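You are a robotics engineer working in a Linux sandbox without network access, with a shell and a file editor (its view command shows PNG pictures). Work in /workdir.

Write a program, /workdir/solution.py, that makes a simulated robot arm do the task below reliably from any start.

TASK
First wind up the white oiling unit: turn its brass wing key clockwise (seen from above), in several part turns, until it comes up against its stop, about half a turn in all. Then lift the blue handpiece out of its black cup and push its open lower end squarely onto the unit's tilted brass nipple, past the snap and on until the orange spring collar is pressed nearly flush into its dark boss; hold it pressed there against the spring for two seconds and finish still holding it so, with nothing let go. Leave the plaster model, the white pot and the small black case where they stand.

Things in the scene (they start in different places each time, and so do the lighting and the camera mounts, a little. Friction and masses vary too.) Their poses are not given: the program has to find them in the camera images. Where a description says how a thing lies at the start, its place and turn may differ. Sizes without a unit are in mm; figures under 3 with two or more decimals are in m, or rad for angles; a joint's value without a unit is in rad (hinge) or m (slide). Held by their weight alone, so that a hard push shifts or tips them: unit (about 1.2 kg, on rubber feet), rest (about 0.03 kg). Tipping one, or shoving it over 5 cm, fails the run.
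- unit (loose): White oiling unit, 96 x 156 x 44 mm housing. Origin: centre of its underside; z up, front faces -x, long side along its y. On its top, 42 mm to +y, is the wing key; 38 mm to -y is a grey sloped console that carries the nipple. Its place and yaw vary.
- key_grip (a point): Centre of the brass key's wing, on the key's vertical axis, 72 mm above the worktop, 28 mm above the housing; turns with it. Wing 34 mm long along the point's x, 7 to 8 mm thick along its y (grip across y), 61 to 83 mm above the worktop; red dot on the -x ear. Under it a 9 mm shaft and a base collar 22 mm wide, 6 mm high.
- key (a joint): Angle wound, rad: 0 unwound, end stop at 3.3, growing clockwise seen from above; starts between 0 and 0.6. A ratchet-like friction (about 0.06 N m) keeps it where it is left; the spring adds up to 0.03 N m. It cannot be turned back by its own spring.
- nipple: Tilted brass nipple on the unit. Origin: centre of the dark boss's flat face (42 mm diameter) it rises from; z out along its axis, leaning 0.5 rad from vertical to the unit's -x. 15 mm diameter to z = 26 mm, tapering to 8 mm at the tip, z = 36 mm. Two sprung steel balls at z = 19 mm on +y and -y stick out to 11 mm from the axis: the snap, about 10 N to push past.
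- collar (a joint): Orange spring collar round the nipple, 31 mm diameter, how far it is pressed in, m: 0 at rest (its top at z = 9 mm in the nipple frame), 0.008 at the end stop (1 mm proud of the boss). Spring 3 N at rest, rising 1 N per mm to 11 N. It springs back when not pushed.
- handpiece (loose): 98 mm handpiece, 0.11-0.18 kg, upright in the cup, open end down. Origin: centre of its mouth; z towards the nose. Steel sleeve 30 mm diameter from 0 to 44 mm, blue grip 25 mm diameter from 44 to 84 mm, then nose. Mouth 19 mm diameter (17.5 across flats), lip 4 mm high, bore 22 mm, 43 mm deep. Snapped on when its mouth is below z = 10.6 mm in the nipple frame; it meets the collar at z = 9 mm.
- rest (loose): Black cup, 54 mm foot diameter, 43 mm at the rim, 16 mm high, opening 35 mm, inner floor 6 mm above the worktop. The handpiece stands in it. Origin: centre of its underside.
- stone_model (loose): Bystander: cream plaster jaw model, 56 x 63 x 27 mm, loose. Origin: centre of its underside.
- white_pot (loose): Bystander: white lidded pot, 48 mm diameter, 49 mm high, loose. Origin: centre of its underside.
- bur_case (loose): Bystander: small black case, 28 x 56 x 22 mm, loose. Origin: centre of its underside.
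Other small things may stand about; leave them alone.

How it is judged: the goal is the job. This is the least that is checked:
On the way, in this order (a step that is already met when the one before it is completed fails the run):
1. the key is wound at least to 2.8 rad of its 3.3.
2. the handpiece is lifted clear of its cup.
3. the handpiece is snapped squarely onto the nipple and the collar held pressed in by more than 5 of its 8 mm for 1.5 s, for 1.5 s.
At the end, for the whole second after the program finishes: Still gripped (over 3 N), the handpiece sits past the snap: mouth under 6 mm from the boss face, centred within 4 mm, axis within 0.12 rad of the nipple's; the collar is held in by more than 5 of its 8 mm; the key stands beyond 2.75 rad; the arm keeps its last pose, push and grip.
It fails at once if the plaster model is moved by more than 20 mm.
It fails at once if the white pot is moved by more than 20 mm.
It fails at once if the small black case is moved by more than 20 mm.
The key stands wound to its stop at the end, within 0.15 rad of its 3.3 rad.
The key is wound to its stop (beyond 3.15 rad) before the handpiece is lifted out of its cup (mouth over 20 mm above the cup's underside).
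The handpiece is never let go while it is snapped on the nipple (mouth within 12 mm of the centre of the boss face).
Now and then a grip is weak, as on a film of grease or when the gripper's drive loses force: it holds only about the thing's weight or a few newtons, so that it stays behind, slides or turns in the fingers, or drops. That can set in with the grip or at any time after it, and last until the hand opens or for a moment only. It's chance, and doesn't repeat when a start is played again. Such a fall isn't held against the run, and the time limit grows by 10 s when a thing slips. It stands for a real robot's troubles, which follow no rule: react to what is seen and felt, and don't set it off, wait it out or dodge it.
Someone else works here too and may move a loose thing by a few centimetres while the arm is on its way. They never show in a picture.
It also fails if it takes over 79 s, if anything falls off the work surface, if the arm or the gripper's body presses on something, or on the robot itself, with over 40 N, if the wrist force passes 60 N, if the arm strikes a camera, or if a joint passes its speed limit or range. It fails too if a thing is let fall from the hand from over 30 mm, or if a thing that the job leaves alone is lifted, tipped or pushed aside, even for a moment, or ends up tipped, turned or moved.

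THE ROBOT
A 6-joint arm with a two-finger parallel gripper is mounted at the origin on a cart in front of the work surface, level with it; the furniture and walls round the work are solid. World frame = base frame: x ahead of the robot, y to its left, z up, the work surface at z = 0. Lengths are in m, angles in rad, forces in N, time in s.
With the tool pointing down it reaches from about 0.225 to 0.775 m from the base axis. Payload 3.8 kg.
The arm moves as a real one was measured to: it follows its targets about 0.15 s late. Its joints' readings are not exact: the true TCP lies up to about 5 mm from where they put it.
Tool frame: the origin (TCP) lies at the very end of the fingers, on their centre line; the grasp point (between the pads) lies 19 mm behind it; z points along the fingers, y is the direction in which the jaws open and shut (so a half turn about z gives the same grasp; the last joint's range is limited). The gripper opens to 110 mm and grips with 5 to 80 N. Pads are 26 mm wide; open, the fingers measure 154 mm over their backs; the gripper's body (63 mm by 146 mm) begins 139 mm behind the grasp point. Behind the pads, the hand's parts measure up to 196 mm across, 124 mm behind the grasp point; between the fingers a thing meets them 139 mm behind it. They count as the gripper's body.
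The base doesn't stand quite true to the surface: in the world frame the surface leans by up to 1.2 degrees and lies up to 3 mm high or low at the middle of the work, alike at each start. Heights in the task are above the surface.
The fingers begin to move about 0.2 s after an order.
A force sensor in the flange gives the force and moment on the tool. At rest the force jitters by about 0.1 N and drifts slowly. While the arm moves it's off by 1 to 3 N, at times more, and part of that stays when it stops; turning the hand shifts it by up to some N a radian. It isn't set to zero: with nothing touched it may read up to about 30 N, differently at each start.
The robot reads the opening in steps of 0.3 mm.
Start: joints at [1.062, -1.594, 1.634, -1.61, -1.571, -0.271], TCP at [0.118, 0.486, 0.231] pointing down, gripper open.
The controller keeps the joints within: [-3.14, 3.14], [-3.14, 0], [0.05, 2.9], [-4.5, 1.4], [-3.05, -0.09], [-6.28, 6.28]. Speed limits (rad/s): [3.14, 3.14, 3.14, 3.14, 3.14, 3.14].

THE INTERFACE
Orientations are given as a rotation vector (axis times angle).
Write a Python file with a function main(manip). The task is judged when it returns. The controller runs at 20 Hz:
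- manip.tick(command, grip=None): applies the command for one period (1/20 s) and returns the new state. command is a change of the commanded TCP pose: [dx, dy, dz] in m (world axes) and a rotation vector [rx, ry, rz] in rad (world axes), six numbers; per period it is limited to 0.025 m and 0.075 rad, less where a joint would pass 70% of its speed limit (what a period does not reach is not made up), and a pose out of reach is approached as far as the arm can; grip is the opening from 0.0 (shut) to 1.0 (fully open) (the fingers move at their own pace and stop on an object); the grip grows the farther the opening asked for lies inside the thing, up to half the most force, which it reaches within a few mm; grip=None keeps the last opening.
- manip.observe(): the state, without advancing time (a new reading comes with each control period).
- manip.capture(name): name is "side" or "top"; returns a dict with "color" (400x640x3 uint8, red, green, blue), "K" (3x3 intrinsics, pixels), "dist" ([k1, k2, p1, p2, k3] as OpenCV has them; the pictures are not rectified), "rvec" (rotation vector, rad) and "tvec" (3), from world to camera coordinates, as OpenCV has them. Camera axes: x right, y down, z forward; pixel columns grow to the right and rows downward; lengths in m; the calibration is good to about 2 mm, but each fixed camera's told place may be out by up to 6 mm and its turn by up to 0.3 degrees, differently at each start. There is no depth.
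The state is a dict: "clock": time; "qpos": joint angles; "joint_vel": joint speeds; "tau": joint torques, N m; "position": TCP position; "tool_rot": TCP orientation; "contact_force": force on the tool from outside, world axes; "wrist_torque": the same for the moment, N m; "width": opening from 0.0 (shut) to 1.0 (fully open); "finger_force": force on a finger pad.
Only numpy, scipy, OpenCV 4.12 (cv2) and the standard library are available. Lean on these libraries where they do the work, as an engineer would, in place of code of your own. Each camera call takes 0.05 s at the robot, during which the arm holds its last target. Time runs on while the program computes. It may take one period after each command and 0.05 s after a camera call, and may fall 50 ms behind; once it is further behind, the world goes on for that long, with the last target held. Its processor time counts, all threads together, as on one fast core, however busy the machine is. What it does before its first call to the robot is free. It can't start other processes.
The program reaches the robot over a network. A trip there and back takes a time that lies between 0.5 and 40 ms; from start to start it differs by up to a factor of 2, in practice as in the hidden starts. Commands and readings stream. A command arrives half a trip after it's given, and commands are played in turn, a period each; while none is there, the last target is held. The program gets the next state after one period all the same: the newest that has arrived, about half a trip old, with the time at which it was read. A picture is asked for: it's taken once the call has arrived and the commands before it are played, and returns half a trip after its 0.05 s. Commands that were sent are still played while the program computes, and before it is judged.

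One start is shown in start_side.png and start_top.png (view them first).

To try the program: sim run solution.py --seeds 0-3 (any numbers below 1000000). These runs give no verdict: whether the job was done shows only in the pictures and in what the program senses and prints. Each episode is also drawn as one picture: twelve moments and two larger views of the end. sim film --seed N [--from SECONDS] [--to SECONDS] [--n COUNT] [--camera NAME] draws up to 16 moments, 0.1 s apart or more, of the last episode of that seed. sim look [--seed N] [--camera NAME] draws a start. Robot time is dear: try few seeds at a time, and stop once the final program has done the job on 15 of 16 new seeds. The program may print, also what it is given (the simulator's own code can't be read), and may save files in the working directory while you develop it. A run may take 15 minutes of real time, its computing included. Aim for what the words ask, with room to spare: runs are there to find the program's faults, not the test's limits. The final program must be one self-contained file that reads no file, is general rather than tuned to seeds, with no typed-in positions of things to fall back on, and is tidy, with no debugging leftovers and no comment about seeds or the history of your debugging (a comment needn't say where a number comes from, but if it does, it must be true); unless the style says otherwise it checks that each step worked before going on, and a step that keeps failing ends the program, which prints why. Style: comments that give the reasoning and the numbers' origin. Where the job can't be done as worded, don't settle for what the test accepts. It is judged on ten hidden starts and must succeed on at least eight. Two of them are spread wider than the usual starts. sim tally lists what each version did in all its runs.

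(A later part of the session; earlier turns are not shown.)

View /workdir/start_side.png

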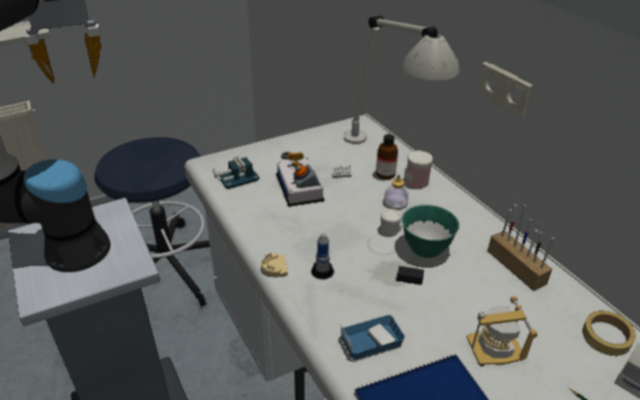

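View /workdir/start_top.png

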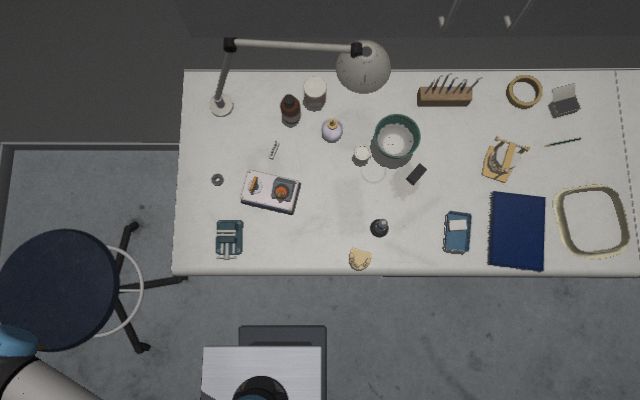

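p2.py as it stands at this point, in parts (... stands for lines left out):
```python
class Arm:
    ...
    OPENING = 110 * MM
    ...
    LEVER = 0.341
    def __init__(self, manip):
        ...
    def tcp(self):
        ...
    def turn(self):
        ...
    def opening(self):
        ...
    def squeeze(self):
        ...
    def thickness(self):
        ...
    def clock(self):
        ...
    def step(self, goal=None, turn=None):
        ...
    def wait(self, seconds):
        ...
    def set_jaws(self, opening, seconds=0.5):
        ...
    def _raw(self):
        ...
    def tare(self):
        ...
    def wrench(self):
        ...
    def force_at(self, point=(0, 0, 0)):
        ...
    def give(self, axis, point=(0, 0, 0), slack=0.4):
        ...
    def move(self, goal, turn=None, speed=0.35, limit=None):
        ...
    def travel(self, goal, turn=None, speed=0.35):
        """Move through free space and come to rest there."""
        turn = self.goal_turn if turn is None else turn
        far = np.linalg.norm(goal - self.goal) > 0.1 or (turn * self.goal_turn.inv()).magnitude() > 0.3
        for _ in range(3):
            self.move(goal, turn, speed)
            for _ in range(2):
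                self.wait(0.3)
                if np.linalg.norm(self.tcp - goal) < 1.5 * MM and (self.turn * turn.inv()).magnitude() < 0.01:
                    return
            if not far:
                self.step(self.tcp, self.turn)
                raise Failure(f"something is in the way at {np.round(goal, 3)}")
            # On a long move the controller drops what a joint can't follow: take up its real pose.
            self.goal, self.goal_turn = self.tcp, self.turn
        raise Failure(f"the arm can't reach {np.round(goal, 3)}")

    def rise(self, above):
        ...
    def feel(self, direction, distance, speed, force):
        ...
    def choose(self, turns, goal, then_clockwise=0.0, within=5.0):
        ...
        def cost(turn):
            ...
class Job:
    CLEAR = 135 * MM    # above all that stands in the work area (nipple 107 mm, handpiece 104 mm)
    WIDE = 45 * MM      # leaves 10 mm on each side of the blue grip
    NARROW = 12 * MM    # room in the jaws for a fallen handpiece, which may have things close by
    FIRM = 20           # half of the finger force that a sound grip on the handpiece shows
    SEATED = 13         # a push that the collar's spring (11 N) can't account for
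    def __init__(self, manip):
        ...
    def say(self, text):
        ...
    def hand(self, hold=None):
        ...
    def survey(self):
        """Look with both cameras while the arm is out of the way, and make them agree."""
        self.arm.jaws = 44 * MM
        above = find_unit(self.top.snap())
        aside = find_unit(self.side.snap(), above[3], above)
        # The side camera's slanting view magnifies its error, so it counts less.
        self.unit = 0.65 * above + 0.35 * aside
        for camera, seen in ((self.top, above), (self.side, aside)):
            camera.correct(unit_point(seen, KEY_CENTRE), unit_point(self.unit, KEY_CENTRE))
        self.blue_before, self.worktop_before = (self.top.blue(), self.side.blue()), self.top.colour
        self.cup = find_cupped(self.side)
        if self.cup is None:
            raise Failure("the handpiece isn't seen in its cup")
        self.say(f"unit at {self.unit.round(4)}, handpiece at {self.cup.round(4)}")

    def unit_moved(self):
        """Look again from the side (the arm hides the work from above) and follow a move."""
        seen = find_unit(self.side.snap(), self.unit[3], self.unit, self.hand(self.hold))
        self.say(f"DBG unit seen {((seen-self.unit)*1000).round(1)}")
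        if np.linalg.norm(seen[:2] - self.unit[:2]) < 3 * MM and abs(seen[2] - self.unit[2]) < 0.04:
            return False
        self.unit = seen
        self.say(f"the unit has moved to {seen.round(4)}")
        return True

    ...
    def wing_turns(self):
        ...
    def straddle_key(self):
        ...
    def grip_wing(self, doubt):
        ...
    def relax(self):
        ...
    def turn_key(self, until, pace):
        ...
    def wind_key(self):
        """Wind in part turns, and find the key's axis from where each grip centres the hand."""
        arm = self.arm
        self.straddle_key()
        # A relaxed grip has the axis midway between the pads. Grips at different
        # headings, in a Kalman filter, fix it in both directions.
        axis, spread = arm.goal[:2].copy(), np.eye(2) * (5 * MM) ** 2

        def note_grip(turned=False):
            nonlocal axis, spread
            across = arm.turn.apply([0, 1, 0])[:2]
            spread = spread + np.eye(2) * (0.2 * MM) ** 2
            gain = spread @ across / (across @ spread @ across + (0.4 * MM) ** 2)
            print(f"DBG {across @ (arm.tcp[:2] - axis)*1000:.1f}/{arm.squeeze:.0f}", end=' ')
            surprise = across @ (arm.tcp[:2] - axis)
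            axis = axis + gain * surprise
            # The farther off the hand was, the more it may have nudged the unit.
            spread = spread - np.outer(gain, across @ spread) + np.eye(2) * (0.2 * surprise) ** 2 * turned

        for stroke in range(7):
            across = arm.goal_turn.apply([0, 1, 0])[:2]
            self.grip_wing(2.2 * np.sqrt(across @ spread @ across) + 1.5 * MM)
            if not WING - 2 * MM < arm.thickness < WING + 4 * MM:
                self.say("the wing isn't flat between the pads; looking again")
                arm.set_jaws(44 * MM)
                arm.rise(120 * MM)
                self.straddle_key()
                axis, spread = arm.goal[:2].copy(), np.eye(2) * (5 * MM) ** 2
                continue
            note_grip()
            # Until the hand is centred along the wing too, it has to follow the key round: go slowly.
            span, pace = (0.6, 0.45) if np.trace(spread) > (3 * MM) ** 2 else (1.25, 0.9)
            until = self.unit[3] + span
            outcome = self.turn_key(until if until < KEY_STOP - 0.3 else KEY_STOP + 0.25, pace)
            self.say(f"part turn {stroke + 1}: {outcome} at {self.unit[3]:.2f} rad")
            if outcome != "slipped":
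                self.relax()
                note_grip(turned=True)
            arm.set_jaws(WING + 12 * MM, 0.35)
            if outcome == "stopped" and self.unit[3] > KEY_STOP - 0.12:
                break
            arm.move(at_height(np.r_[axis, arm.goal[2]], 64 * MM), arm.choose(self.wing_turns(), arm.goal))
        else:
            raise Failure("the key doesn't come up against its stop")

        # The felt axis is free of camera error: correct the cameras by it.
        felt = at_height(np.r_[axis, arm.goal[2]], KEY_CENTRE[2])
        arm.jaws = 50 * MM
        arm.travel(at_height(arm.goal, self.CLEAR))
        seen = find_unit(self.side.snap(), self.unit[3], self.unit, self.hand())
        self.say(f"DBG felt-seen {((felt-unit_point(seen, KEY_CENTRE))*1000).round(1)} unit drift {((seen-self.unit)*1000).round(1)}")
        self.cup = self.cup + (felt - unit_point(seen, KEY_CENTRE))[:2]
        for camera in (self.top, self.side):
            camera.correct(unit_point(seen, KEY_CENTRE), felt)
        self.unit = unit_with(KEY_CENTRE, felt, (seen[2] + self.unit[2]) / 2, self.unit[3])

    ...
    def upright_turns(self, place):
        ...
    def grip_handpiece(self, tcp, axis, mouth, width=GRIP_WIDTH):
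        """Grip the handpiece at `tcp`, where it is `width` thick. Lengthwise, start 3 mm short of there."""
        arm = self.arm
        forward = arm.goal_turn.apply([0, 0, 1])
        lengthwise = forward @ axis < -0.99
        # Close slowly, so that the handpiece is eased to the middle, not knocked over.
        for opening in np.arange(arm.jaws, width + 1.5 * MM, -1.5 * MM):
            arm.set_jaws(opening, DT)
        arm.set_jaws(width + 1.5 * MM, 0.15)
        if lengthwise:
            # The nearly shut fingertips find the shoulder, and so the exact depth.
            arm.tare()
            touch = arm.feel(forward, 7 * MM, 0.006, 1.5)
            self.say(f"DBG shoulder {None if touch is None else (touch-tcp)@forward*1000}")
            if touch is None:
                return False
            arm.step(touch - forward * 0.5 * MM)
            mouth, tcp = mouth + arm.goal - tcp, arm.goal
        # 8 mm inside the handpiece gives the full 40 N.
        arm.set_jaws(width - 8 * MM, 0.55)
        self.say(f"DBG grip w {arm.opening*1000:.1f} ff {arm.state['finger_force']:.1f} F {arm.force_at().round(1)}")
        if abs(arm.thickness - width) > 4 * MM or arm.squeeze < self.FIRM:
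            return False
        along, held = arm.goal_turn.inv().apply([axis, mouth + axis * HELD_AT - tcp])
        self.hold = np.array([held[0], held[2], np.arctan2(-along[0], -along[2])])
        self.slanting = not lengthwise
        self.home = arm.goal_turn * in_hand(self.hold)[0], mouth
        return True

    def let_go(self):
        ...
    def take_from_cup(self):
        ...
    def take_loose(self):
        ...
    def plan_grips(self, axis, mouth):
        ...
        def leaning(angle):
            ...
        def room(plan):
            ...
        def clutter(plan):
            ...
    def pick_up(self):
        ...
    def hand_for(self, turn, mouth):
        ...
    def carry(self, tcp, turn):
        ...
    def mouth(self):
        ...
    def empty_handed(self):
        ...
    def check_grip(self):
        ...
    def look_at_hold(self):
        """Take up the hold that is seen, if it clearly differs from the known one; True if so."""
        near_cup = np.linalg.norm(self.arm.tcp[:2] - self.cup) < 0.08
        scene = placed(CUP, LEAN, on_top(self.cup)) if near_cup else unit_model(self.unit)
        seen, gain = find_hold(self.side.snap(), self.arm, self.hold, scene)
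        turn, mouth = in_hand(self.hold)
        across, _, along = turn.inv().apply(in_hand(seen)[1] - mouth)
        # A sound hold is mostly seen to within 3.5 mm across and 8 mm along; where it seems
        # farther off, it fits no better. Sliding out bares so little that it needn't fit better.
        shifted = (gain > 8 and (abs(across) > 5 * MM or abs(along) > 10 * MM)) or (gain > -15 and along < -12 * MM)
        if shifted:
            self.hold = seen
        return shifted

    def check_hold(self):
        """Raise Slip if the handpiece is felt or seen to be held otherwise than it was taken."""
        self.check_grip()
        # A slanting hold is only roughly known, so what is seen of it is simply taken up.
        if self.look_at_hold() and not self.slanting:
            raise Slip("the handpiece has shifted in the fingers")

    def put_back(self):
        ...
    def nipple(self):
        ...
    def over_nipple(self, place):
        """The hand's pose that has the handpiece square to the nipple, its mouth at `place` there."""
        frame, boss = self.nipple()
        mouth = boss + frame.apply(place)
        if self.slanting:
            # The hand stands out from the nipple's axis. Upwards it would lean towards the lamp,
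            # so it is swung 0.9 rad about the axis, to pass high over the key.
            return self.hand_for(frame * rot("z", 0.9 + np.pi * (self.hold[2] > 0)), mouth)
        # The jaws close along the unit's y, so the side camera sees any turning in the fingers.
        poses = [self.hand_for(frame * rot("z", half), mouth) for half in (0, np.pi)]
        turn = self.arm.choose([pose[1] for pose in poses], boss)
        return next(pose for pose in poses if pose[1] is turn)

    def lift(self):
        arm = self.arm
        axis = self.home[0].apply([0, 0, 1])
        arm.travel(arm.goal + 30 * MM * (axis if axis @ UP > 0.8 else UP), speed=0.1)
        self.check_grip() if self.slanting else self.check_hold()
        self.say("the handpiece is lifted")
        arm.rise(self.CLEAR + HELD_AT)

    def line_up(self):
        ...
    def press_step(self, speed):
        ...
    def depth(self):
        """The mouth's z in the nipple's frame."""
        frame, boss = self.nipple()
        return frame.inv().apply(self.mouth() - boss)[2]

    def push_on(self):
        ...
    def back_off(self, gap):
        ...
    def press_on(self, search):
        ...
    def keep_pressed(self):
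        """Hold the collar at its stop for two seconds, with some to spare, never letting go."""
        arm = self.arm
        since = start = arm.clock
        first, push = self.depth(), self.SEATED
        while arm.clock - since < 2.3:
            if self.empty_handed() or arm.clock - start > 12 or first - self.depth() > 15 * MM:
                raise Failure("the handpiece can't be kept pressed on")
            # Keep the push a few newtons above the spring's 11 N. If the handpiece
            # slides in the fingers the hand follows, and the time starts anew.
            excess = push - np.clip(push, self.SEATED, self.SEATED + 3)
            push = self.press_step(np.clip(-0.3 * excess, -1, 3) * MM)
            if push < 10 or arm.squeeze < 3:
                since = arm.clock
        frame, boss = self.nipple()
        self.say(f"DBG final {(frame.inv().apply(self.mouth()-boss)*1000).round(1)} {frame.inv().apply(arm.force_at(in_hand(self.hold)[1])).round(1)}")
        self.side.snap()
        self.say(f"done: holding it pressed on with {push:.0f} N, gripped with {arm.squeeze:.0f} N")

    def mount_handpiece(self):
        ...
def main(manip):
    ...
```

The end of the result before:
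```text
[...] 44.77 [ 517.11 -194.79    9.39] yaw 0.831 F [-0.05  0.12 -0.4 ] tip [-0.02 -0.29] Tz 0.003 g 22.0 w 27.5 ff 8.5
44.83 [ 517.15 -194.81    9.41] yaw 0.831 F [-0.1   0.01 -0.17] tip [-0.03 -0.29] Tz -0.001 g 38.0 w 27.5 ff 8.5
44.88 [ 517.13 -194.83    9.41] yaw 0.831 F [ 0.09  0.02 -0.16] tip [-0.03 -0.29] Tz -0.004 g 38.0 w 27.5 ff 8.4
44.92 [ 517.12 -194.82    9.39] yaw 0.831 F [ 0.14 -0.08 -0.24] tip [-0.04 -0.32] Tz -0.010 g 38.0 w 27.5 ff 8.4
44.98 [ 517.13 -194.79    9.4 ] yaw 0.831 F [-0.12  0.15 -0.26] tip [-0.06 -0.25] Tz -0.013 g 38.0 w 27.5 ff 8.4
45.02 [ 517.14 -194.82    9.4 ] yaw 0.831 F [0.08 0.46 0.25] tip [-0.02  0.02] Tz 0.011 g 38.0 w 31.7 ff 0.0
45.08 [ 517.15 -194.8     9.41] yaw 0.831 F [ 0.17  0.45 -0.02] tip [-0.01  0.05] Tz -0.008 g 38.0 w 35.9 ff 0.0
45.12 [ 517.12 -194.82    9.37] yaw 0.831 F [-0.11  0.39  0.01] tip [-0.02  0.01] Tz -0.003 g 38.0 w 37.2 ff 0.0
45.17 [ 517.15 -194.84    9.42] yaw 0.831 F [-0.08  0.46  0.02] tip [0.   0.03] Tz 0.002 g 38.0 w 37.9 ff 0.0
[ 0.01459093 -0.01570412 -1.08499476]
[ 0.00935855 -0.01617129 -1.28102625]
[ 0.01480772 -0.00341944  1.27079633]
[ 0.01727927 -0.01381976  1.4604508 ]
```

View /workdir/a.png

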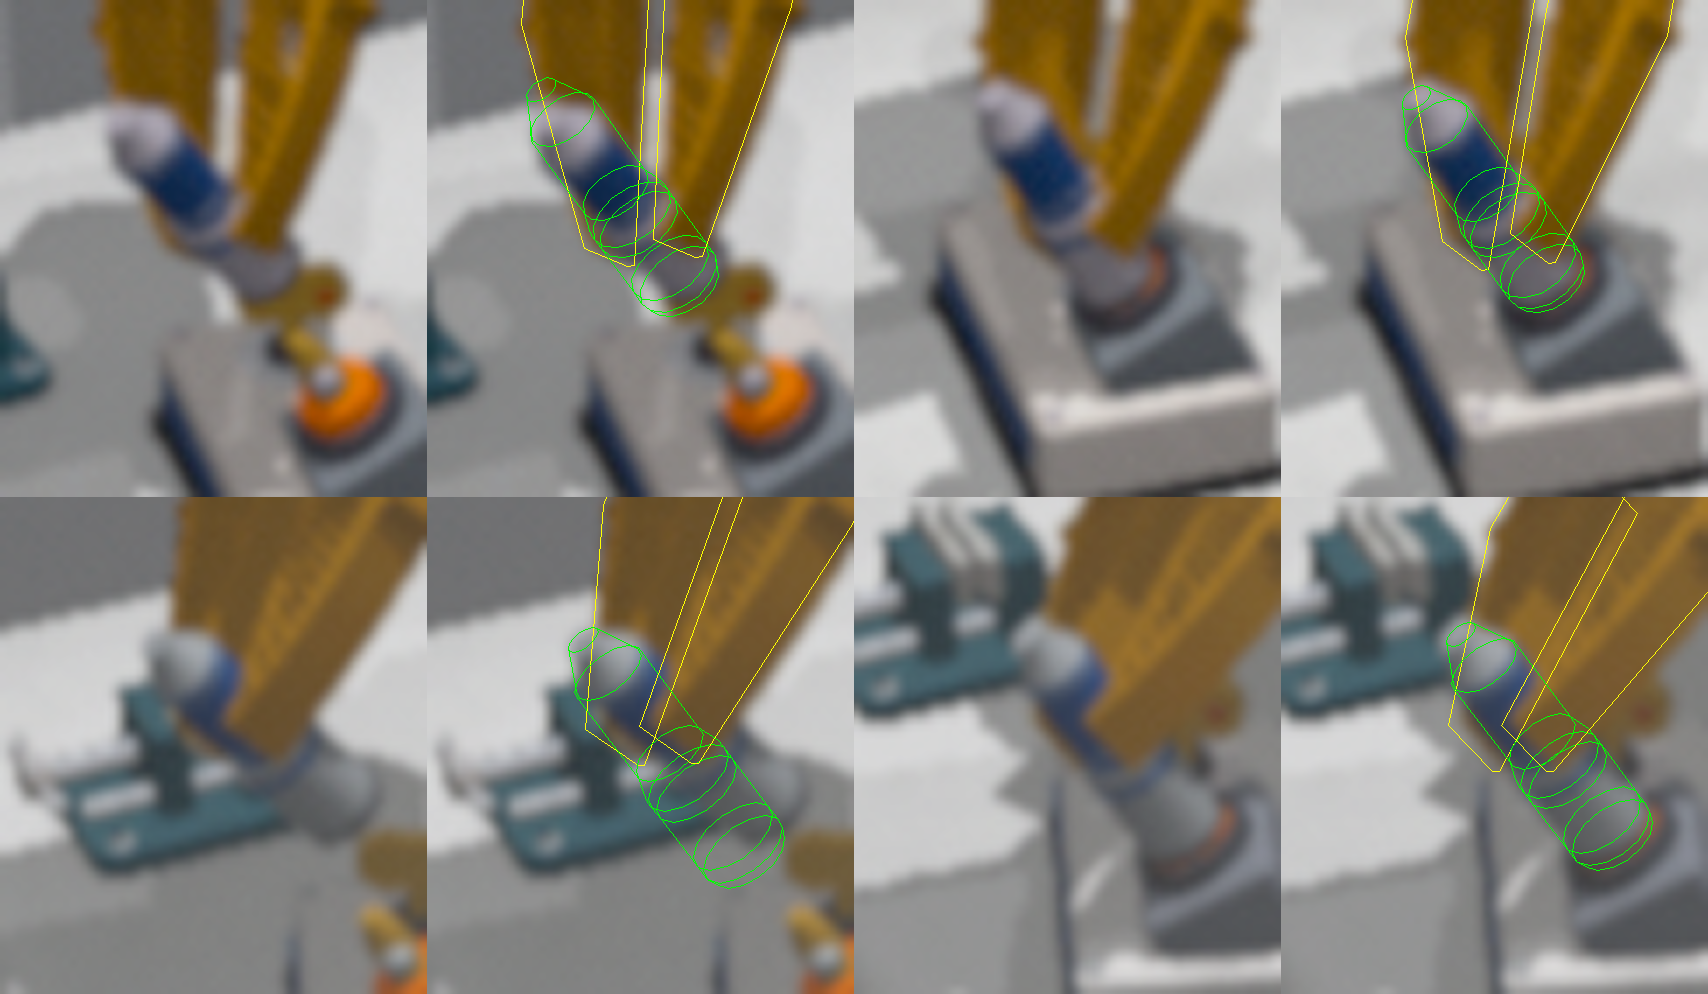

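```bash
cd /workdir; python3 - <<'E'
import re
s=open('p2.py').read()
i=s.index("        # 8 mm inside the handpiece gives");j=s.index("        along, held =")
s=s[:i]+'''        for _ in range(3):
            # 8 mm inside the handpiece gives the full 40 N.
            arm.set_jaws(width - 8 * MM, 0.55)
            if abs(arm.thickness - width) > 4 * MM:
                return False
            if arm.squeeze > self.FIRM:
                break
            self.say("the grip is weak; gripping afresh")
            arm.set_jaws(width + 10 * MM)
        else:
            return False
'''+s[j:]
s=s.replace('''        shifted = (gain > 8 and (abs(across) > 5 * MM or abs(along) > 10 * MM)) or (gain > -15 and along < -12 * MM)
''','''        # A slanting hold is only roughly known, so any better fit is taken.
        far_off = self.slanting or abs(across) > 5 * MM or abs(along) > 10 * MM
        shifted = (gain > 8 and far_off) or (gain > -15 and along < -12 * MM)
''').replace("        # A slanting hold is only roughly known, so what is seen of it is simply taken up.\n","")
s=s.replace('''    def unit_moved(self):
        """Look again from the side (the arm hides the work from above) and follow a move."""
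        seen = find_unit(self.side.snap(), self.unit[3], self.unit, self.hand(self.hold))
''','''    def look_at_unit(self):
        """The unit's pose from the side; from above, the arm hides the work."""
        try:
            return find_unit(self.side.snap(), self.unit[3], self.unit, self.hand(self.hold))
        except Failure as failure:
            self.say(f"{failure}; going on by touch from its last known pose")
            return self.unit

    def unit_moved(self):
        """Look again, and follow the unit if someone has moved it."""
        seen = self.look_at_unit()
''').replace("seen = find_unit(self.side.snap(), self.unit[3], self.unit, self.hand())","seen = self.look_at_unit()")
s=s.replace("        self.check_grip() if self.slanting else self.check_hold()\n","        if self.slanting:    # while it lies level, it may point at the camera: look later\n            self.check_grip()\n        else:\n            self.check_hold()\n")
s=s.replace("        frame, boss = self.nipple()\n        self.say(f\"DBG final","        self.say(f\"DBG final").replace("        self.side.snap()\n        self.say(f\"done","        self.say(f\"done")
s=s.replace("round(4)","round(3)")
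t=open('p1.py').read()+s
t=''.join(l for l in t.splitlines(True) if 'DBG' not in l)
open('solution.py','w').write(t)
E
cat solution.py; awk 'length>120' solution.py | wc -l
```

```text
"""Wind the oiling unit's key, then press the handpiece onto the unit's nipple.

The cameras resolve about 2.7 mm per pixel and may be out by 10 mm; the nipple
forgives about 4 mm. So things are found by fitting drawn models to the pictures,
and winding the key, which tells by touch where its axis is, also serves to
correct the cameras. Every contact is made slowly and yields to sideways force.

Models are written in mm, everything else in m, rad, N and s.
"""
import cv2
import numpy as np
from scipy.spatial.transform import Rotation

cv2.setNumThreads(1)    # the processor time of all threads is charged to the run

MM = 1e-3
DT = 0.05

# The worktop's height and lean are alike at each start. This plane was fitted to
# fingertip touches at four places; the height is felt again in each run.
TOP_POINT = np.array([0.525, -0.09, 0.0025])
UP = np.array([-0.0205, -0.0037, 1.0]) / np.linalg.norm([0.0205, 0.0037, 1.0])
LEAN = Rotation.align_vectors([UP], [[0, 0, 1]])[0]
REACH = 0.8    # the arm's 0.775, and the cameras' error

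# From the task's description.
KEY_CENTRE = np.array([0, 42, 72]) * MM
KEY_STOP = 3.3
WING = 8 * MM
LID = 44 * MM
NIPPLE_LEAN = 0.5
NIPPLE_TIP = 36 * MM
CUP_FLOOR = 6 * MM
SLEEVE_WIDTH = 30 * MM
GRIP_WIDTH = 25 * MM
GRIP_CENTRE = 64 * MM
# Centre of the boss face in the unit's frame: y is given, x and z were fitted to pictures.
BOSS = np.array([-3.8, -38, 74.5]) * MM
# The fingertips hold the handpiece this far from its mouth. The pads then cover the
# blue grip and end just above the sleeve's shoulder (44 mm), which backs up the push.
HELD_AT = 44.5 * MM


class Failure(Exception):
    """A step that could not be done; the text says why."""


class Slip(Exception):
    """The handpiece is no longer held as it was taken; the text says how."""


def rot(axis, angle):
    return Rotation.from_euler(axis, angle)


def bearing(vector):
    return np.arctan2(vector[1], vector[0])


def height(point):
    return (point - TOP_POINT) @ UP


def on_top(xy, above=0.0):
    """The point `above` the worktop, along its normal, from the place xy on it."""
    drop = (np.asarray(xy[:2]) - TOP_POINT[:2]) @ UP[:2] / UP[2]
    return np.array([xy[0], xy[1], TOP_POINT[2] - drop]) + above * UP


def at_height(point, above):
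    return point + (above - height(point)) * UP


def in_reach(point):
    """The work lies ahead of the robot, beyond the arm's least reach."""
    return point[0] > 0.225 and np.hypot(*point[:2]) < REACH


def upright(turn):
    """The hand's turn nearest to `turn` that points straight down."""
    return Rotation.align_vectors([-UP], [turn.apply([0, 0, 1])])[0] * turn


def pointing_down(yaw):
    return LEAN * rot("z", yaw) * rot("x", np.pi)


# ---------------------------------------------------------------------------
# Models. A model is a list of convex parts (name, corners, is_wall), painted in
# order; a wall is left out when it faces away. Sizes that the task doesn't give
# were fitted to pictures.

def ring(diameter, z):
    a = np.linspace(0, 2 * np.pi, 14, endpoint=False)
    return np.c_[diameter / 2 * np.cos(a), diameter / 2 * np.sin(a), np.full(14, z)] * MM


def rect(x0, x1, y0, y1, z):
    return np.array([[x0, y0, z], [x1, y0, z], [x1, y1, z], [x0, y1, z]]) * MM


def solid(name, *outlines):
    return [(name, np.vstack(outlines), False)]


def walls(name, low, high):
    return [(f"{name} {i}", np.array([low[i - 1], low[i], high[i], high[i - 1]]), True)
            for i in range(4)]


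def placed(parts, turn, origin):
    matrix = turn.as_matrix().T
    return [(name, corners @ matrix + origin, wall) for name, corners, wall in parts]


def _housing():
    low, high = rect(-44.3, 44.3, -74, 74, 10.5), rect(-44.3, 44.3, -74, 74, 42)
    lid = rect(-41.5, 41.5, -71, 71, 44)
    stripe = np.array([[-44.3, 61, 14], [-44.3, -61, 14], [-44.3, -61, 32], [-44.3, 61, 32]]) * MM
    return (solid("plinth", rect(-47.3, 47.3, -77.7, 77.7, 0.3), rect(-47.3, 47.3, -77.7, 77.7, 10.5))
            + walls("wall", low, high) + walls("bevel", high, lid) + solid("lid", lid)
            + [("stripe", stripe, True)])


def _console():
    lean = rot("y", -NIPPLE_LEAN)
    slope = lean.apply(rect(-18.5, 24, -27.3, 27.3, -7)) + BOSS
    nipple = (solid("boss", ring(42, -7), ring(42, 0))
              + solid("collar side", ring(31, 0), ring(31, 9)) + solid("collar", ring(31, 9))
              + solid("nipple", ring(15, 9), ring(15, 26), ring(8, 36))
              + solid("ball", ring(8, 19) + [0, 7 * MM, 0]) + solid("ball", ring(8, 19) - [0, 7 * MM, 0]))
    return (walls("console", rect(-19.5, 40.5, -67.4, -8.6, 44), slope) + solid("console top", slope)
            + placed(nipple, lean, BOSS))


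HOUSING, CONSOLE = _housing(), _console()
KEY = (solid("dial", ring(41.5, 44.5)) + solid("boss key", ring(22, 44), ring(22, 50))
       + solid("wing shaft", ring(9, 50), ring(9, 62))
       + solid("wing", *(rect(-x, x, -3.75, 3.75, z) for x, z in ((17, 61), (21.7, 70), (21.7, 74), (17, 83))))
       + solid("wing top", rect(-17, 17, -3.75, 3.75, 83)))
CUP = solid("cup", ring(53.5, 0), ring(43, 16))
SHANK = (solid("sleeve", ring(30, 10), ring(30, 32)) + solid("band", ring(30, 32), ring(30, 37))
         + solid("sleeve shoulder", ring(30, 37), ring(30, 40), ring(25, 48))
         + solid("grip", ring(25, 48), ring(25, 83.5)) + solid("nose", ring(24, 83.5), ring(11, 98)))
FINGER = solid("finger", *(rect(-12.5, 12.5, 0, y, z) for y, z in ((3, -1), (35, -85), (35, -110))))

# Rough colours relative to the worktop's, by the first word of a part's name.
# They only have to pick a starting pose; the fit measures the true ones.
PALETTE = {
    "back": (1, 1, 1), "plinth": (.15, .15, .15), "wall": (.6, .6, .57), "bevel": (.9, .9, .87),
    "lid": (1.05, 1.05, 1), "stripe": (.12, .2, .35), "dial": (.75, .75, .75), "boss": (.22, .22, .24),
    "wing": (.65, .43, .1), "console": (.35, .36, .38), "collar": (.95, .35, .05),
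    "nipple": (.55, .38, .12), "ball": (.5, .42, .35), "cup": (.08, .08, .08),
    "sleeve": (.38, .38, .39), "band": (.2, .25, .35), "grip": (.07, .16, .33),
    "rim": (.3, .3, .31), "nose": (.55, .55, .55), "finger": (.45, .27, .03),
}
# Lit from the camera's side, the handpiece is about twice as bright.
BRIGHT_PALETTE = {**PALETTE, "sleeve": (.8, .8, .82), "band": (.4, .5, .7), "grip": (.12, .33, .66),
                  "nose": (.95, .95, .95)}


def unit_frame(pose):
    """A unit's pose is (x, y, yaw, key angle)."""
    return LEAN * rot("z", pose[2]), on_top(pose)


def unit_point(pose, local):
    turn, origin = unit_frame(pose)
    return origin + turn.apply(local)


def unit_with(local, point, yaw, key):
    """The unit's pose that puts its point `local` at `point`."""
    return np.r_[(point - (LEAN * rot("z", yaw)).apply(local))[:2], yaw, key]


def unit_model(pose):
    key = placed(KEY, rot("z", -pose[3]), KEY_CENTRE * [1, 1, 0])
    return placed(HOUSING + key + CONSOLE, *unit_frame(pose))


def room_for_fingers(pose, turn, tcp, opening):
    """The least gap between the unit at `pose` and fingers that come straight in to `tcp`."""
    back = np.arange(0, 111, 10)
    edges = np.array([(x, side * (opening / MM / 2 + y), -z) for z, thick in zip(back, np.minimum(3 + 0.38 * back, 35))
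                      for x in (-13, 0, 13) for y in (0, thick) for side in (-1, 1)]) * MM
    frame, origin = unit_frame(pose)
    points = frame.inv().apply(tcp + turn.apply(edges) - origin) / MM
    # Boxes round the housing, the console with its nipple, and the key: centre in plan, half sizes, top.
    boxes = [((0, 0), (48, 78), 44), ((10, -38), (31, 30), 85), ((-14, -38), (16, 16), 108), ((0, 42), (22, 22), 83)]
    return MM * min(np.c_[np.abs(points[:, :2] - centre) - half, points[:, 2] - top].max(1).min()
                    for centre, half, top in boxes)


def handpiece_model(turn, mouth, eye):
    """The handpiece, painted from its far end to the end that faces the camera."""
    parts = solid("rim", ring(27, 0), ring(30, 4)) + solid("sleeve", ring(30, 4), ring(30, 10)) + SHANK
    if turn.apply([0, 0, 1]) @ (eye - mouth) > 0:
        parts = parts + solid("nose tip", ring(11, 98))
    else:
        parts = parts[::-1] + solid("sleeve bore", ring(19, 0))
    return placed(parts, turn, mouth)


def cupped_model(xy):
    """The handpiece standing in its cup, whose rim hides the lowest 10 mm."""
    return (placed(CUP, LEAN, on_top(xy))
            + placed(SHANK + solid("nose tip", ring(11, 98)), LEAN, on_top(xy, CUP_FLOOR)))


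def loose_frame(pose):
    """Turn and mouth of a handpiece anywhere: pose = (blue grip's centre, heading, lean)."""
    turn = LEAN * rot("ZY", pose[3:5])
    return turn, pose[:3] - turn.apply([0, 0, GRIP_CENTRE])


def in_hand(hold):
    """Turn and mouth of the handpiece in the tool frame.

    Flat pads leave it three freedoms, hold = (across the pads, out of the fingers,
    pitch about the jaws' axis), counted at the point HELD_AT on its axis.
    """
    turn = rot("y", np.pi + hold[2])
    return turn, np.array([hold[0], 0, hold[1]]) - turn.apply([0, 0, HELD_AT])


def hand_model(turn, tcp, opening, eye, hold=None):
    """The two fingers, with the handpiece between them if `hold` is given."""
    if turn.apply([0, 1, 0]) @ (eye - tcp) > 0:
        sides = (np.pi, 0)
    else:
        sides = (0, np.pi)
    far, near = (placed(placed(FINGER, rot("z", 0), [0, opening / 2, 0]), turn * rot("z", a), tcp)
                 for a in sides)
    if hold is None:
        return far + near
    piece_turn, mouth = in_hand(hold)
    return far + handpiece_model(turn * piece_turn, tcp + turn.apply(mouth), eye) + near


# ---------------------------------------------------------------------------
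# Seeing.

class Camera:
    """A fixed camera, its last picture, and the correction of its told place."""

    def __init__(self, manip, name, blur):
        self.manip, self.name = manip, name
        self.blur = blur    # of an edge in self.light, in pixels
        self.shift = np.zeros(3)

    def snap(self):
        shot = self.manip.capture(self.name)
        self.K, self.dist, self.rvec, self.tvec = (
            np.array(shot[k], float) for k in ("K", "dist", "rvec", "tvec"))
        self.matrix = cv2.Rodrigues(self.rvec)[0]
        # The worktop is the brightest large surface. Dividing by its colour takes
        # out the strength and the tint of the lighting.
        colour = shot["color"].astype(np.float32)
        white = np.percentile(colour[::4, ::4].reshape(-1, 3), 87, axis=0)
        self.colour = colour / white.astype(np.float32)
        # Edges mix in proportion to light, not to pixel values: undo the gamma.
        self.light = cv2.GaussianBlur(cv2.pow(self.colour, 2.2), (0, 0), 0.6)
        return self

    @property
    def eye(self):
        return self.shift - self.matrix.T @ self.tvec

    def project(self, points):
        points = np.reshape(points, (-1, 3)) - self.shift
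        return cv2.projectPoints(points, self.rvec, self.tvec, self.K, self.dist)[0].reshape(-1, 2)

    def locate(self, pixel, above):
        """The point seen at `pixel` that lies `above` the worktop."""
        flat = cv2.undistortPoints(np.reshape(pixel, (1, 1, 2)), self.K, self.dist).ravel()
        ray = np.r_[flat, 1] @ self.matrix
        return self.eye + ray * (above - height(self.eye)) / (ray @ UP)

    def correct(self, seen, true):
        """Move the camera across its line of sight, so that it sees `seen` at `true`."""
        ray = (seen - self.eye) / np.linalg.norm(seen - self.eye)
        self.shift = self.shift + (true - seen) - ((true - seen) @ ray) * ray

    def spots(self, strength, least, count):
        """The pixels, within reach, of the `count` highest peaks of a map of the picture."""
        strength = cv2.GaussianBlur(np.clip(strength, 0, None), (0, 0), 3)
        rows, columns = np.nonzero((strength == cv2.dilate(strength, np.ones((9, 9)))) & (strength > least))
        spots = np.c_[columns, rows].astype(float)[np.argsort(-strength[rows, columns])]
        return [spot for spot in spots if in_reach(self.locate(spot, 50 * MM))][:count]

    # Colours are told by differences between channels, which a hazy lens alters least.

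    def orange(self):
        """How much each pixel is like the collar. Brass and the fingers are yellower."""
        r, g, b = cv2.split(self.colour)
        return np.minimum((r - g) - 0.9 * (g - b), g - b)

    def blue(self):
        """How blue (not teal) each pixel is, in patches no wider than the handpiece's grip."""
        r, g, b = cv2.split(cv2.GaussianBlur(self.colour, (0, 0), 1))
        blue = np.clip(np.minimum(b - r, 2 * (b - g)), 0, None)
        return cv2.morphologyEx(blue, cv2.MORPH_TOPHAT, np.ones((21, 21), np.uint8))


class Patch:
    """The piece of a camera's picture around a model, and drawings to compare with it."""

    def __init__(self, camera, focus, margin, detail):
        self.camera, self.detail = camera, detail
        pixels = camera.project(np.vstack([corners for _, corners, _ in focus]))
        size = np.array(camera.colour.shape[1::-1])
        self.low = np.clip(np.floor(pixels.min(0)) - margin, 0, size - 8).astype(int)
        high = np.clip(np.ceil(pixels.max(0)) + margin, self.low + 8, size).astype(int)
        self.window = np.s_[self.low[1]:high[1], self.low[0]:high[0]]
        self.w, self.h = high - self.low

    def draw(self, parts, names):
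        """Each sub-pixel's part, as its index in `names`; 0 is the background."""
        pixels = self.camera.project(np.vstack([corners for _, corners, _ in parts]))
        pixels = np.round(((pixels - self.low + 0.5) * self.detail - 0.5) * 16).astype(np.int32)
        labels = np.zeros((self.h * self.detail, self.w * self.detail), np.uint8)
        start = 0
        for name, corners, wall in parts:
            outline = pixels[start:start + len(corners)]
            start += len(corners)
            if not wall or cv2.contourArea(outline, True) < 0:
                cv2.fillConvexPoly(labels, cv2.convexHull(outline), names.index(name), cv2.LINE_8, 4)
        return labels

    def coverage(self, parts, names):
        """How much of each pixel each part covers, blurred as the camera blurs."""
        n = self.detail
        pixel = np.arange(self.h * n)[:, None] // n * self.w + np.arange(self.w * n) // n
        count = np.bincount((pixel * len(names) + self.draw(parts, names)).ravel(),
                            minlength=self.h * self.w * len(names))
        share = count.astype(np.float32).reshape(self.h, self.w, -1) / n ** 2
        return cv2.GaussianBlur(share, (5, 5), self.camera.blur).reshape(-1, len(names))


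def part_names(parts):
    return list(dict.fromkeys(["back"] + [name for name, _, _ in parts]))


def likeness(camera, parts, focus=None, shadows=False, alone=False):
    """In how many more pixels the picture agrees with the model's rough colours than with bare worktop.

    With `alone`, it must also beat any other plain surface, such as the floor or a notebook.
< truncated lines 349-981 >
...       shift, self.cup = np.linalg.norm(seen - self.cup), seen
            if shift < 5 * MM:
                mouth = on_top(self.cup, CUP_FLOOR)
                arm.tare()
                return (arm.move(mouth + (HELD_AT + 3 * MM) * UP, speed=0.1, limit=4)
                        and self.grip_handpiece(mouth + HELD_AT * UP, UP, mouth))
            self.say(f"the handpiece has moved to {seen.round(3)}")
        raise Failure("the handpiece doesn't stay in one place")

    def take_loose(self):
        """Find a fallen handpiece with both cameras, and grip it as it lies."""
        arm = self.arm
        arm.move(at_height(arm.goal, max(height(arm.goal), self.CLEAR + 30 * MM)), upright(arm.goal_turn))
        # Turning with the base keeps the last joint where it is.
        arm.travel(self.aside, rot("z", bearing(self.aside) - bearing(arm.goal)) * arm.goal_turn, speed=0.45)
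        cup = find_cupped(self.side.snap(), self.cup)
        if cup is not None:
            self.cup, self.in_cup, arm.jaws = cup, True, self.WIDE
            return self.take_from_cup()
        pose = find_loose(self.top.snap(), self.side, self.blue_before)
        if pose is None:
            raise Failure("the handpiece isn't seen anywhere within reach")
        self.unit_moved()
        axis = loose_frame(pose)[0].apply([0, 0, 1])
        if axis @ UP > np.cos(0.12):    # it can only stand upright, not nearly so
            axis = UP
        self.say(f"the handpiece is at {pose[:3].round(3)}, its nose towards {axis.round(2)}")
        mouth = pose[:3] - GRIP_CENTRE * axis
        for turn, tcp, width in self.plan_grips(axis, mouth)[:3]:
            back = -turn.apply([0, 0, 1])
            above = tcp + back * max((self.CLEAR - 20 * MM - height(tcp)) / (back @ UP), 60 * MM)
            arm.jaws = width + self.NARROW
            # A half turn of the hand may be needed on the way to the nipple.
            arm.travel(above, arm.choose([turn, turn * rot("z", np.pi)], above, within=2.8), speed=0.45)
            arm.tare()
            if arm.move(tcp + 3 * MM * back * (back @ axis > 0.99), speed=0.06, limit=3):
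                return self.grip_handpiece(tcp, axis, mouth, width)
            self.say("a finger has touched something; backing out")
            arm.move(above, speed=0.25)
        return False

    def plan_grips(self, axis, mouth):
        """Grips (hand's turn, TCP, thickness there) on a handpiece out of its cup, the best first."""
        lean = np.arccos(min(axis @ UP, 1))

        def leaning(angle):
            return LEAN * rot("ZY", [bearing(axis), angle + np.pi])
        if lean < 0.6:
            return [(leaning(lean) if lean > 0.1 else self.upright_turns(mouth)[0], mouth + axis * HELD_AT, GRIP_WIDTH)]
        # It is gripped across, from nearly above, which keeps the fingers over its own outline.
        # The tips go 8 mm past its axis: 3 mm is left under their corners. The blue grip
        # comes first; the sleeve serves if something is in the way there.
        plans = [(turn, mouth + axis * along + turn.apply([0, 0, 8 * MM]), width)
                 for turn in (leaning(max(0.3, lean - 1.3)), leaning(max(0.0, lean - 1.6)))
                 for along, width in ((60 * MM, GRIP_WIDTH), (28 * MM, SLEEVE_WIDTH))]

        def room(plan):
            return room_for_fingers(self.unit, plan[0], plan[1], plan[2] + self.NARROW)

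        def clutter(plan):
            """Whether the first picture from above showed anything but worktop under the fingers."""
            turn, tcp, width = plan
            under = [(x, side * (width + self.NARROW + y) / 2, -10 * MM)
                     for x in (-12 * MM, 0, 12 * MM) for y in (0, 20 * MM) for side in (-1, 1)]
            columns, rows = np.clip(self.top.project(tcp + turn.apply(under)), 0, [639, 399]).round().astype(int).T
            return int(np.sum(self.worktop_before[rows, columns].min(1) < 0.7))
        plans = [plan for plan in plans if room(plan) > -3 * MM]
        if not plans:
            raise Failure("the handpiece lies too close along the unit for the fingers to get round it")
        return sorted(plans, key=lambda plan: (room(plan) < 3 * MM, clutter(plan)))

    def pick_up(self):
        self.arm.jaws = self.WIDE
        for _ in range(4):
            if self.take_from_cup() if self.in_cup else self.take_loose():
                return
            self.say("the handpiece isn't gripped; trying again")
            self.let_go()
        raise Failure("the handpiece can't be gripped")

    # --- holding on to it

    def hand_for(self, turn, mouth):
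        """The TCP and hand turn that give the held handpiece this turn and mouth."""
        piece_turn, offset = in_hand(self.hold)
        hand_turn = turn * piece_turn.inv()
        return mouth - hand_turn.apply(offset), hand_turn

    def carry(self, tcp, turn):
        """Take the handpiece to a pose above the work."""
        arm = self.arm
        if self.slanting and (turn * arm.goal_turn.inv()).magnitude() > 0.5:
            # Turned in one go, a far-leaning hand would swing the wrist out into the lamp.
            arm.move(arm.goal, upright(arm.goal_turn))
            arm.move(tcp, upright(turn), speed=0.3)
        arm.travel(tcp, turn, speed=0.3)

    def mouth(self):
        return self.arm.tcp + self.arm.turn.apply(in_hand(self.hold)[1])

    def empty_handed(self):
        return self.arm.squeeze < 0.1 or self.arm.thickness < GRIP_WIDTH - 7 * MM

    def check_grip(self):
        if self.empty_handed():
            raise Slip("the handpiece has left the fingers")
        if self.arm.squeeze < self.FIRM:
            raise Slip("the grip has gone weak")

    def look_at_hold(self):
        """Take up the hold that is seen, if it clearly differs from the known one; True if so."""
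        near_cup = np.linalg.norm(self.arm.tcp[:2] - self.cup) < 0.08
        scene = placed(CUP, LEAN, on_top(self.cup)) if near_cup else unit_model(self.unit)
        seen, gain = find_hold(self.side.snap(), self.arm, self.hold, scene)
        turn, mouth = in_hand(self.hold)
        across, _, along = turn.inv().apply(in_hand(seen)[1] - mouth)
        # A sound hold is mostly seen to within 3.5 mm across and 8 mm along; where it seems
        # farther off, it fits no better. Sliding out bares so little that it needn't fit better.
        # A slanting hold is only roughly known, so any better fit is taken.
        far_off = self.slanting or abs(across) > 5 * MM or abs(along) > 10 * MM
        shifted = (gain > 8 and far_off) or (gain > -15 and along < -12 * MM)
        if shifted:
            self.hold = seen
        return shifted

    def check_hold(self):
        """Raise Slip if the handpiece is felt or seen to be held otherwise than it was taken."""
        self.check_grip()
        if self.look_at_hold() and not self.slanting:
            raise Slip("the handpiece has shifted in the fingers")

    def put_back(self):
        """After a slip, set the handpiece down where it came from, so it can be gripped afresh."""
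        arm = self.arm
        turn, home = self.home
        if not self.empty_handed() and np.linalg.norm((self.mouth() - home)[:2]) > 0.04:
            self.carry(*self.hand_for(turn, at_height(home, max(self.CLEAR, height(home) + 30 * MM))))
            if not self.empty_handed():
                arm.travel(self.hand_for(turn, home + 30 * MM * UP)[0])
        if self.empty_handed():
            # It may have stayed in the cup, or dropped back; if lost on the way it is elsewhere.
            self.in_cup = self.in_cup and np.linalg.norm(arm.tcp[:2] - self.cup) < 0.04
        else:
            self.look_at_hold()
            start = np.clip((self.mouth() - home) @ UP, 2 * MM, 17 * MM)
            for aside in np.array([(0, 0, 0), (3, 0, 0), (-3, 0, 0), (0, 3, 0), (0, -3, 0)]) * MM:
                arm.travel(*self.hand_for(turn, home + turn.apply(aside) + start * UP), speed=0.1)
                if self.empty_handed():
                    break
                arm.tare()
                # A weak grip lets it slide without a push being felt, so the way is bounded.
                arm.feel(-UP, start + 6 * MM, 0.012, 2)
                if (self.mouth() - home) @ UP < 7 * MM or not self.in_cup:    # the cup's rim is 10 mm up
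                    break
                arm.move(arm.goal + 5 * MM * UP)
        self.let_go()

    # --- pressing it on

    def nipple(self):
        """The nipple's frame."""
        return unit_frame(self.unit)[0] * rot("y", -NIPPLE_LEAN), unit_point(self.unit, BOSS)

    def over_nipple(self, place):
        """The hand's pose that has the handpiece square to the nipple, its mouth at `place` there."""
        frame, boss = self.nipple()
        mouth = boss + frame.apply(place)
        if self.slanting:
            # The hand stands out from the nipple's axis. Upwards it would lean towards the lamp,
            # so it is swung 0.9 rad about the axis, to pass high over the key.
            return self.hand_for(frame * rot("z", 0.9 + np.pi * (self.hold[2] > 0)), mouth)
        # The jaws close along the unit's y, so the side camera sees any turning in the fingers.
        poses = [self.hand_for(frame * rot("z", half), mouth) for half in (0, np.pi)]
        turn = self.arm.choose([pose[1] for pose in poses], boss)
        return next(pose for pose in poses if pose[1] is turn)

    def lift(self):
        arm = self.arm
        axis = self.home[0].apply([0, 0, 1])
        arm.travel(arm.goal + 30 * MM * (axis if axis @ UP > 0.8 else UP), speed=0.1)
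        if self.slanting:    # while it lies level, it may point at the camera: look later
            self.check_grip()
        else:
            self.check_hold()
        self.say("the handpiece is lifted")
        arm.rise(self.CLEAR + HELD_AT)

    def line_up(self):
        """Stop above the nipple's tip, following the unit if it's moved, and check the hold."""
        for _ in range(4):
            self.check_grip()
            self.carry(*self.over_nipple([0, 0, NIPPLE_TIP + 28 * MM]))
            self.check_grip()
            if not self.unit_moved():
                return self.check_hold()
        raise Failure("the unit doesn't stay in one place")

    def press_step(self, speed):
        """Advance along the nipple for one period, giving way sideways; returns the push felt."""
        arm, axis = self.arm, self.nipple()[0].apply([0, 0, 1])
        mouth = in_hand(self.hold)[1]
        # With a slanting hold, the noisier force reading enters the sideways force.
        slack = 0.4 + 0.8 * abs(np.sin(self.hold[2]))
        arm.step(arm.goal + arm.give(axis, mouth, slack) - axis * speed * DT)
        return arm.force_at(mouth) @ axis

    def depth(self):
        """The mouth's z in the nipple's frame."""
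        frame, boss = self.nipple()
        return frame.inv().apply(self.mouth() - boss)[2]

    def push_on(self):
        """Push from just above the tip; True when the snap, the spring and its stop were all felt."""
        self.arm.tare()
        push, peak, snapped, spring_from = 0.0, 0.0, False, self.depth()
        while True:
            depth = self.depth()
            if push < 2.5:    # the collar's spring starts at 3 N
                spring_from = depth
            peak = max(peak, push)
            on_tip = depth > NIPPLE_TIP - 8 * MM
            snapped = snapped or (not on_tip and peak - push > 2.5)
            if snapped and push > self.SEATED and spring_from - depth > 5 * MM:
                return True
            if push > (7 if on_tip else 25) or depth < -10 * MM:
                self.say(f"not going on: {push:.0f} N with the mouth at {depth / MM:.0f} mm")
                return False
            if not snapped and depth > 20 * MM:    # later it can't be taken back by a weak grip
                self.check_grip()
            # Slowest where a hard stop may come: at the tip, and at the spring's end.
            speed = 7 if on_tip else np.clip(1.2 * (12.5 - push), 1.5 if snapped else 4, 11)
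            push = self.press_step(speed * MM)

    def back_off(self, gap):
        """Draw back along the nipple until the mouth is `gap` above its tip."""
        axis = self.nipple()[0].apply([0, 0, 1])
        self.arm.step(self.arm.tcp)
        self.arm.move(self.arm.goal + axis * max(NIPPLE_TIP + gap - self.depth(), 4 * MM), speed=0.06)

    def press_on(self, search):
        """Aim at the nipple. If it doesn't go on, look and aim again; with `search`, try around too."""
        arm = self.arm
        # The tip finds the mouth within 4.7 mm, so aims 5 mm out leave no gap.
        aims = [(0, 0), (0, 0)]
        if search:
            aims += [(5 * MM * np.cos(a), 5 * MM * np.sin(a)) for a in np.array([0, 3, 1, 4, 2, 5]) * np.pi / 3]
        for attempt, aim in enumerate(aims):
            if attempt < 2:
                self.line_up()
                arm.tare()
            try:
                if arm.move(*self.over_nipple([*aim, NIPPLE_TIP + 5 * MM]), speed=0.04, limit=5):
                    arm.wait(0.2)
                    if self.push_on():
                        return
            except Slip:
                self.back_off(28 * MM)
                raise
            self.back_off(28 * MM if attempt == 0 or attempt == len(aims) - 1 else 5 * MM)
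        raise Slip("the handpiece doesn't go on, so it may have shifted in the fingers unseen")

    def keep_pressed(self):
        """Hold the collar at its stop for two seconds, with some to spare, never letting go."""
        arm = self.arm
        since = start = arm.clock
        first, push = self.depth(), self.SEATED
        while arm.clock - since < 2.3:
            if self.empty_handed() or arm.clock - start > 12 or first - self.depth() > 15 * MM:
                raise Failure("the handpiece can't be kept pressed on")
            # Keep the push a few newtons above the spring's 11 N. If the handpiece
            # slides in the fingers the hand follows, and the time starts anew.
            excess = push - np.clip(push, self.SEATED, self.SEATED + 3)
            push = self.press_step(np.clip(-0.3 * excess, -1, 3) * MM)
            if push < 10 or arm.squeeze < 3:
                since = arm.clock
        self.say(f"done: holding it pressed on with {push:.0f} N, gripped with {arm.squeeze:.0f} N")

    def mount_handpiece(self):
        for attempt in range(4):
            self.pick_up()
            try:
                self.lift()
                self.press_on(search=self.slanting or attempt > 0)
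            except Slip as slip:
                self.say(str(slip))
                self.put_back()
            else:
                return self.keep_pressed()
        raise Failure("the handpiece keeps slipping, or doesn't go onto the nipple")


def main(manip):
    job = Job(manip)
    try:
        job.survey()
        job.wind_key()
        job.mount_handpiece()
    except Failure as failure:
        job.say(f"giving up: {failure}")
0
```

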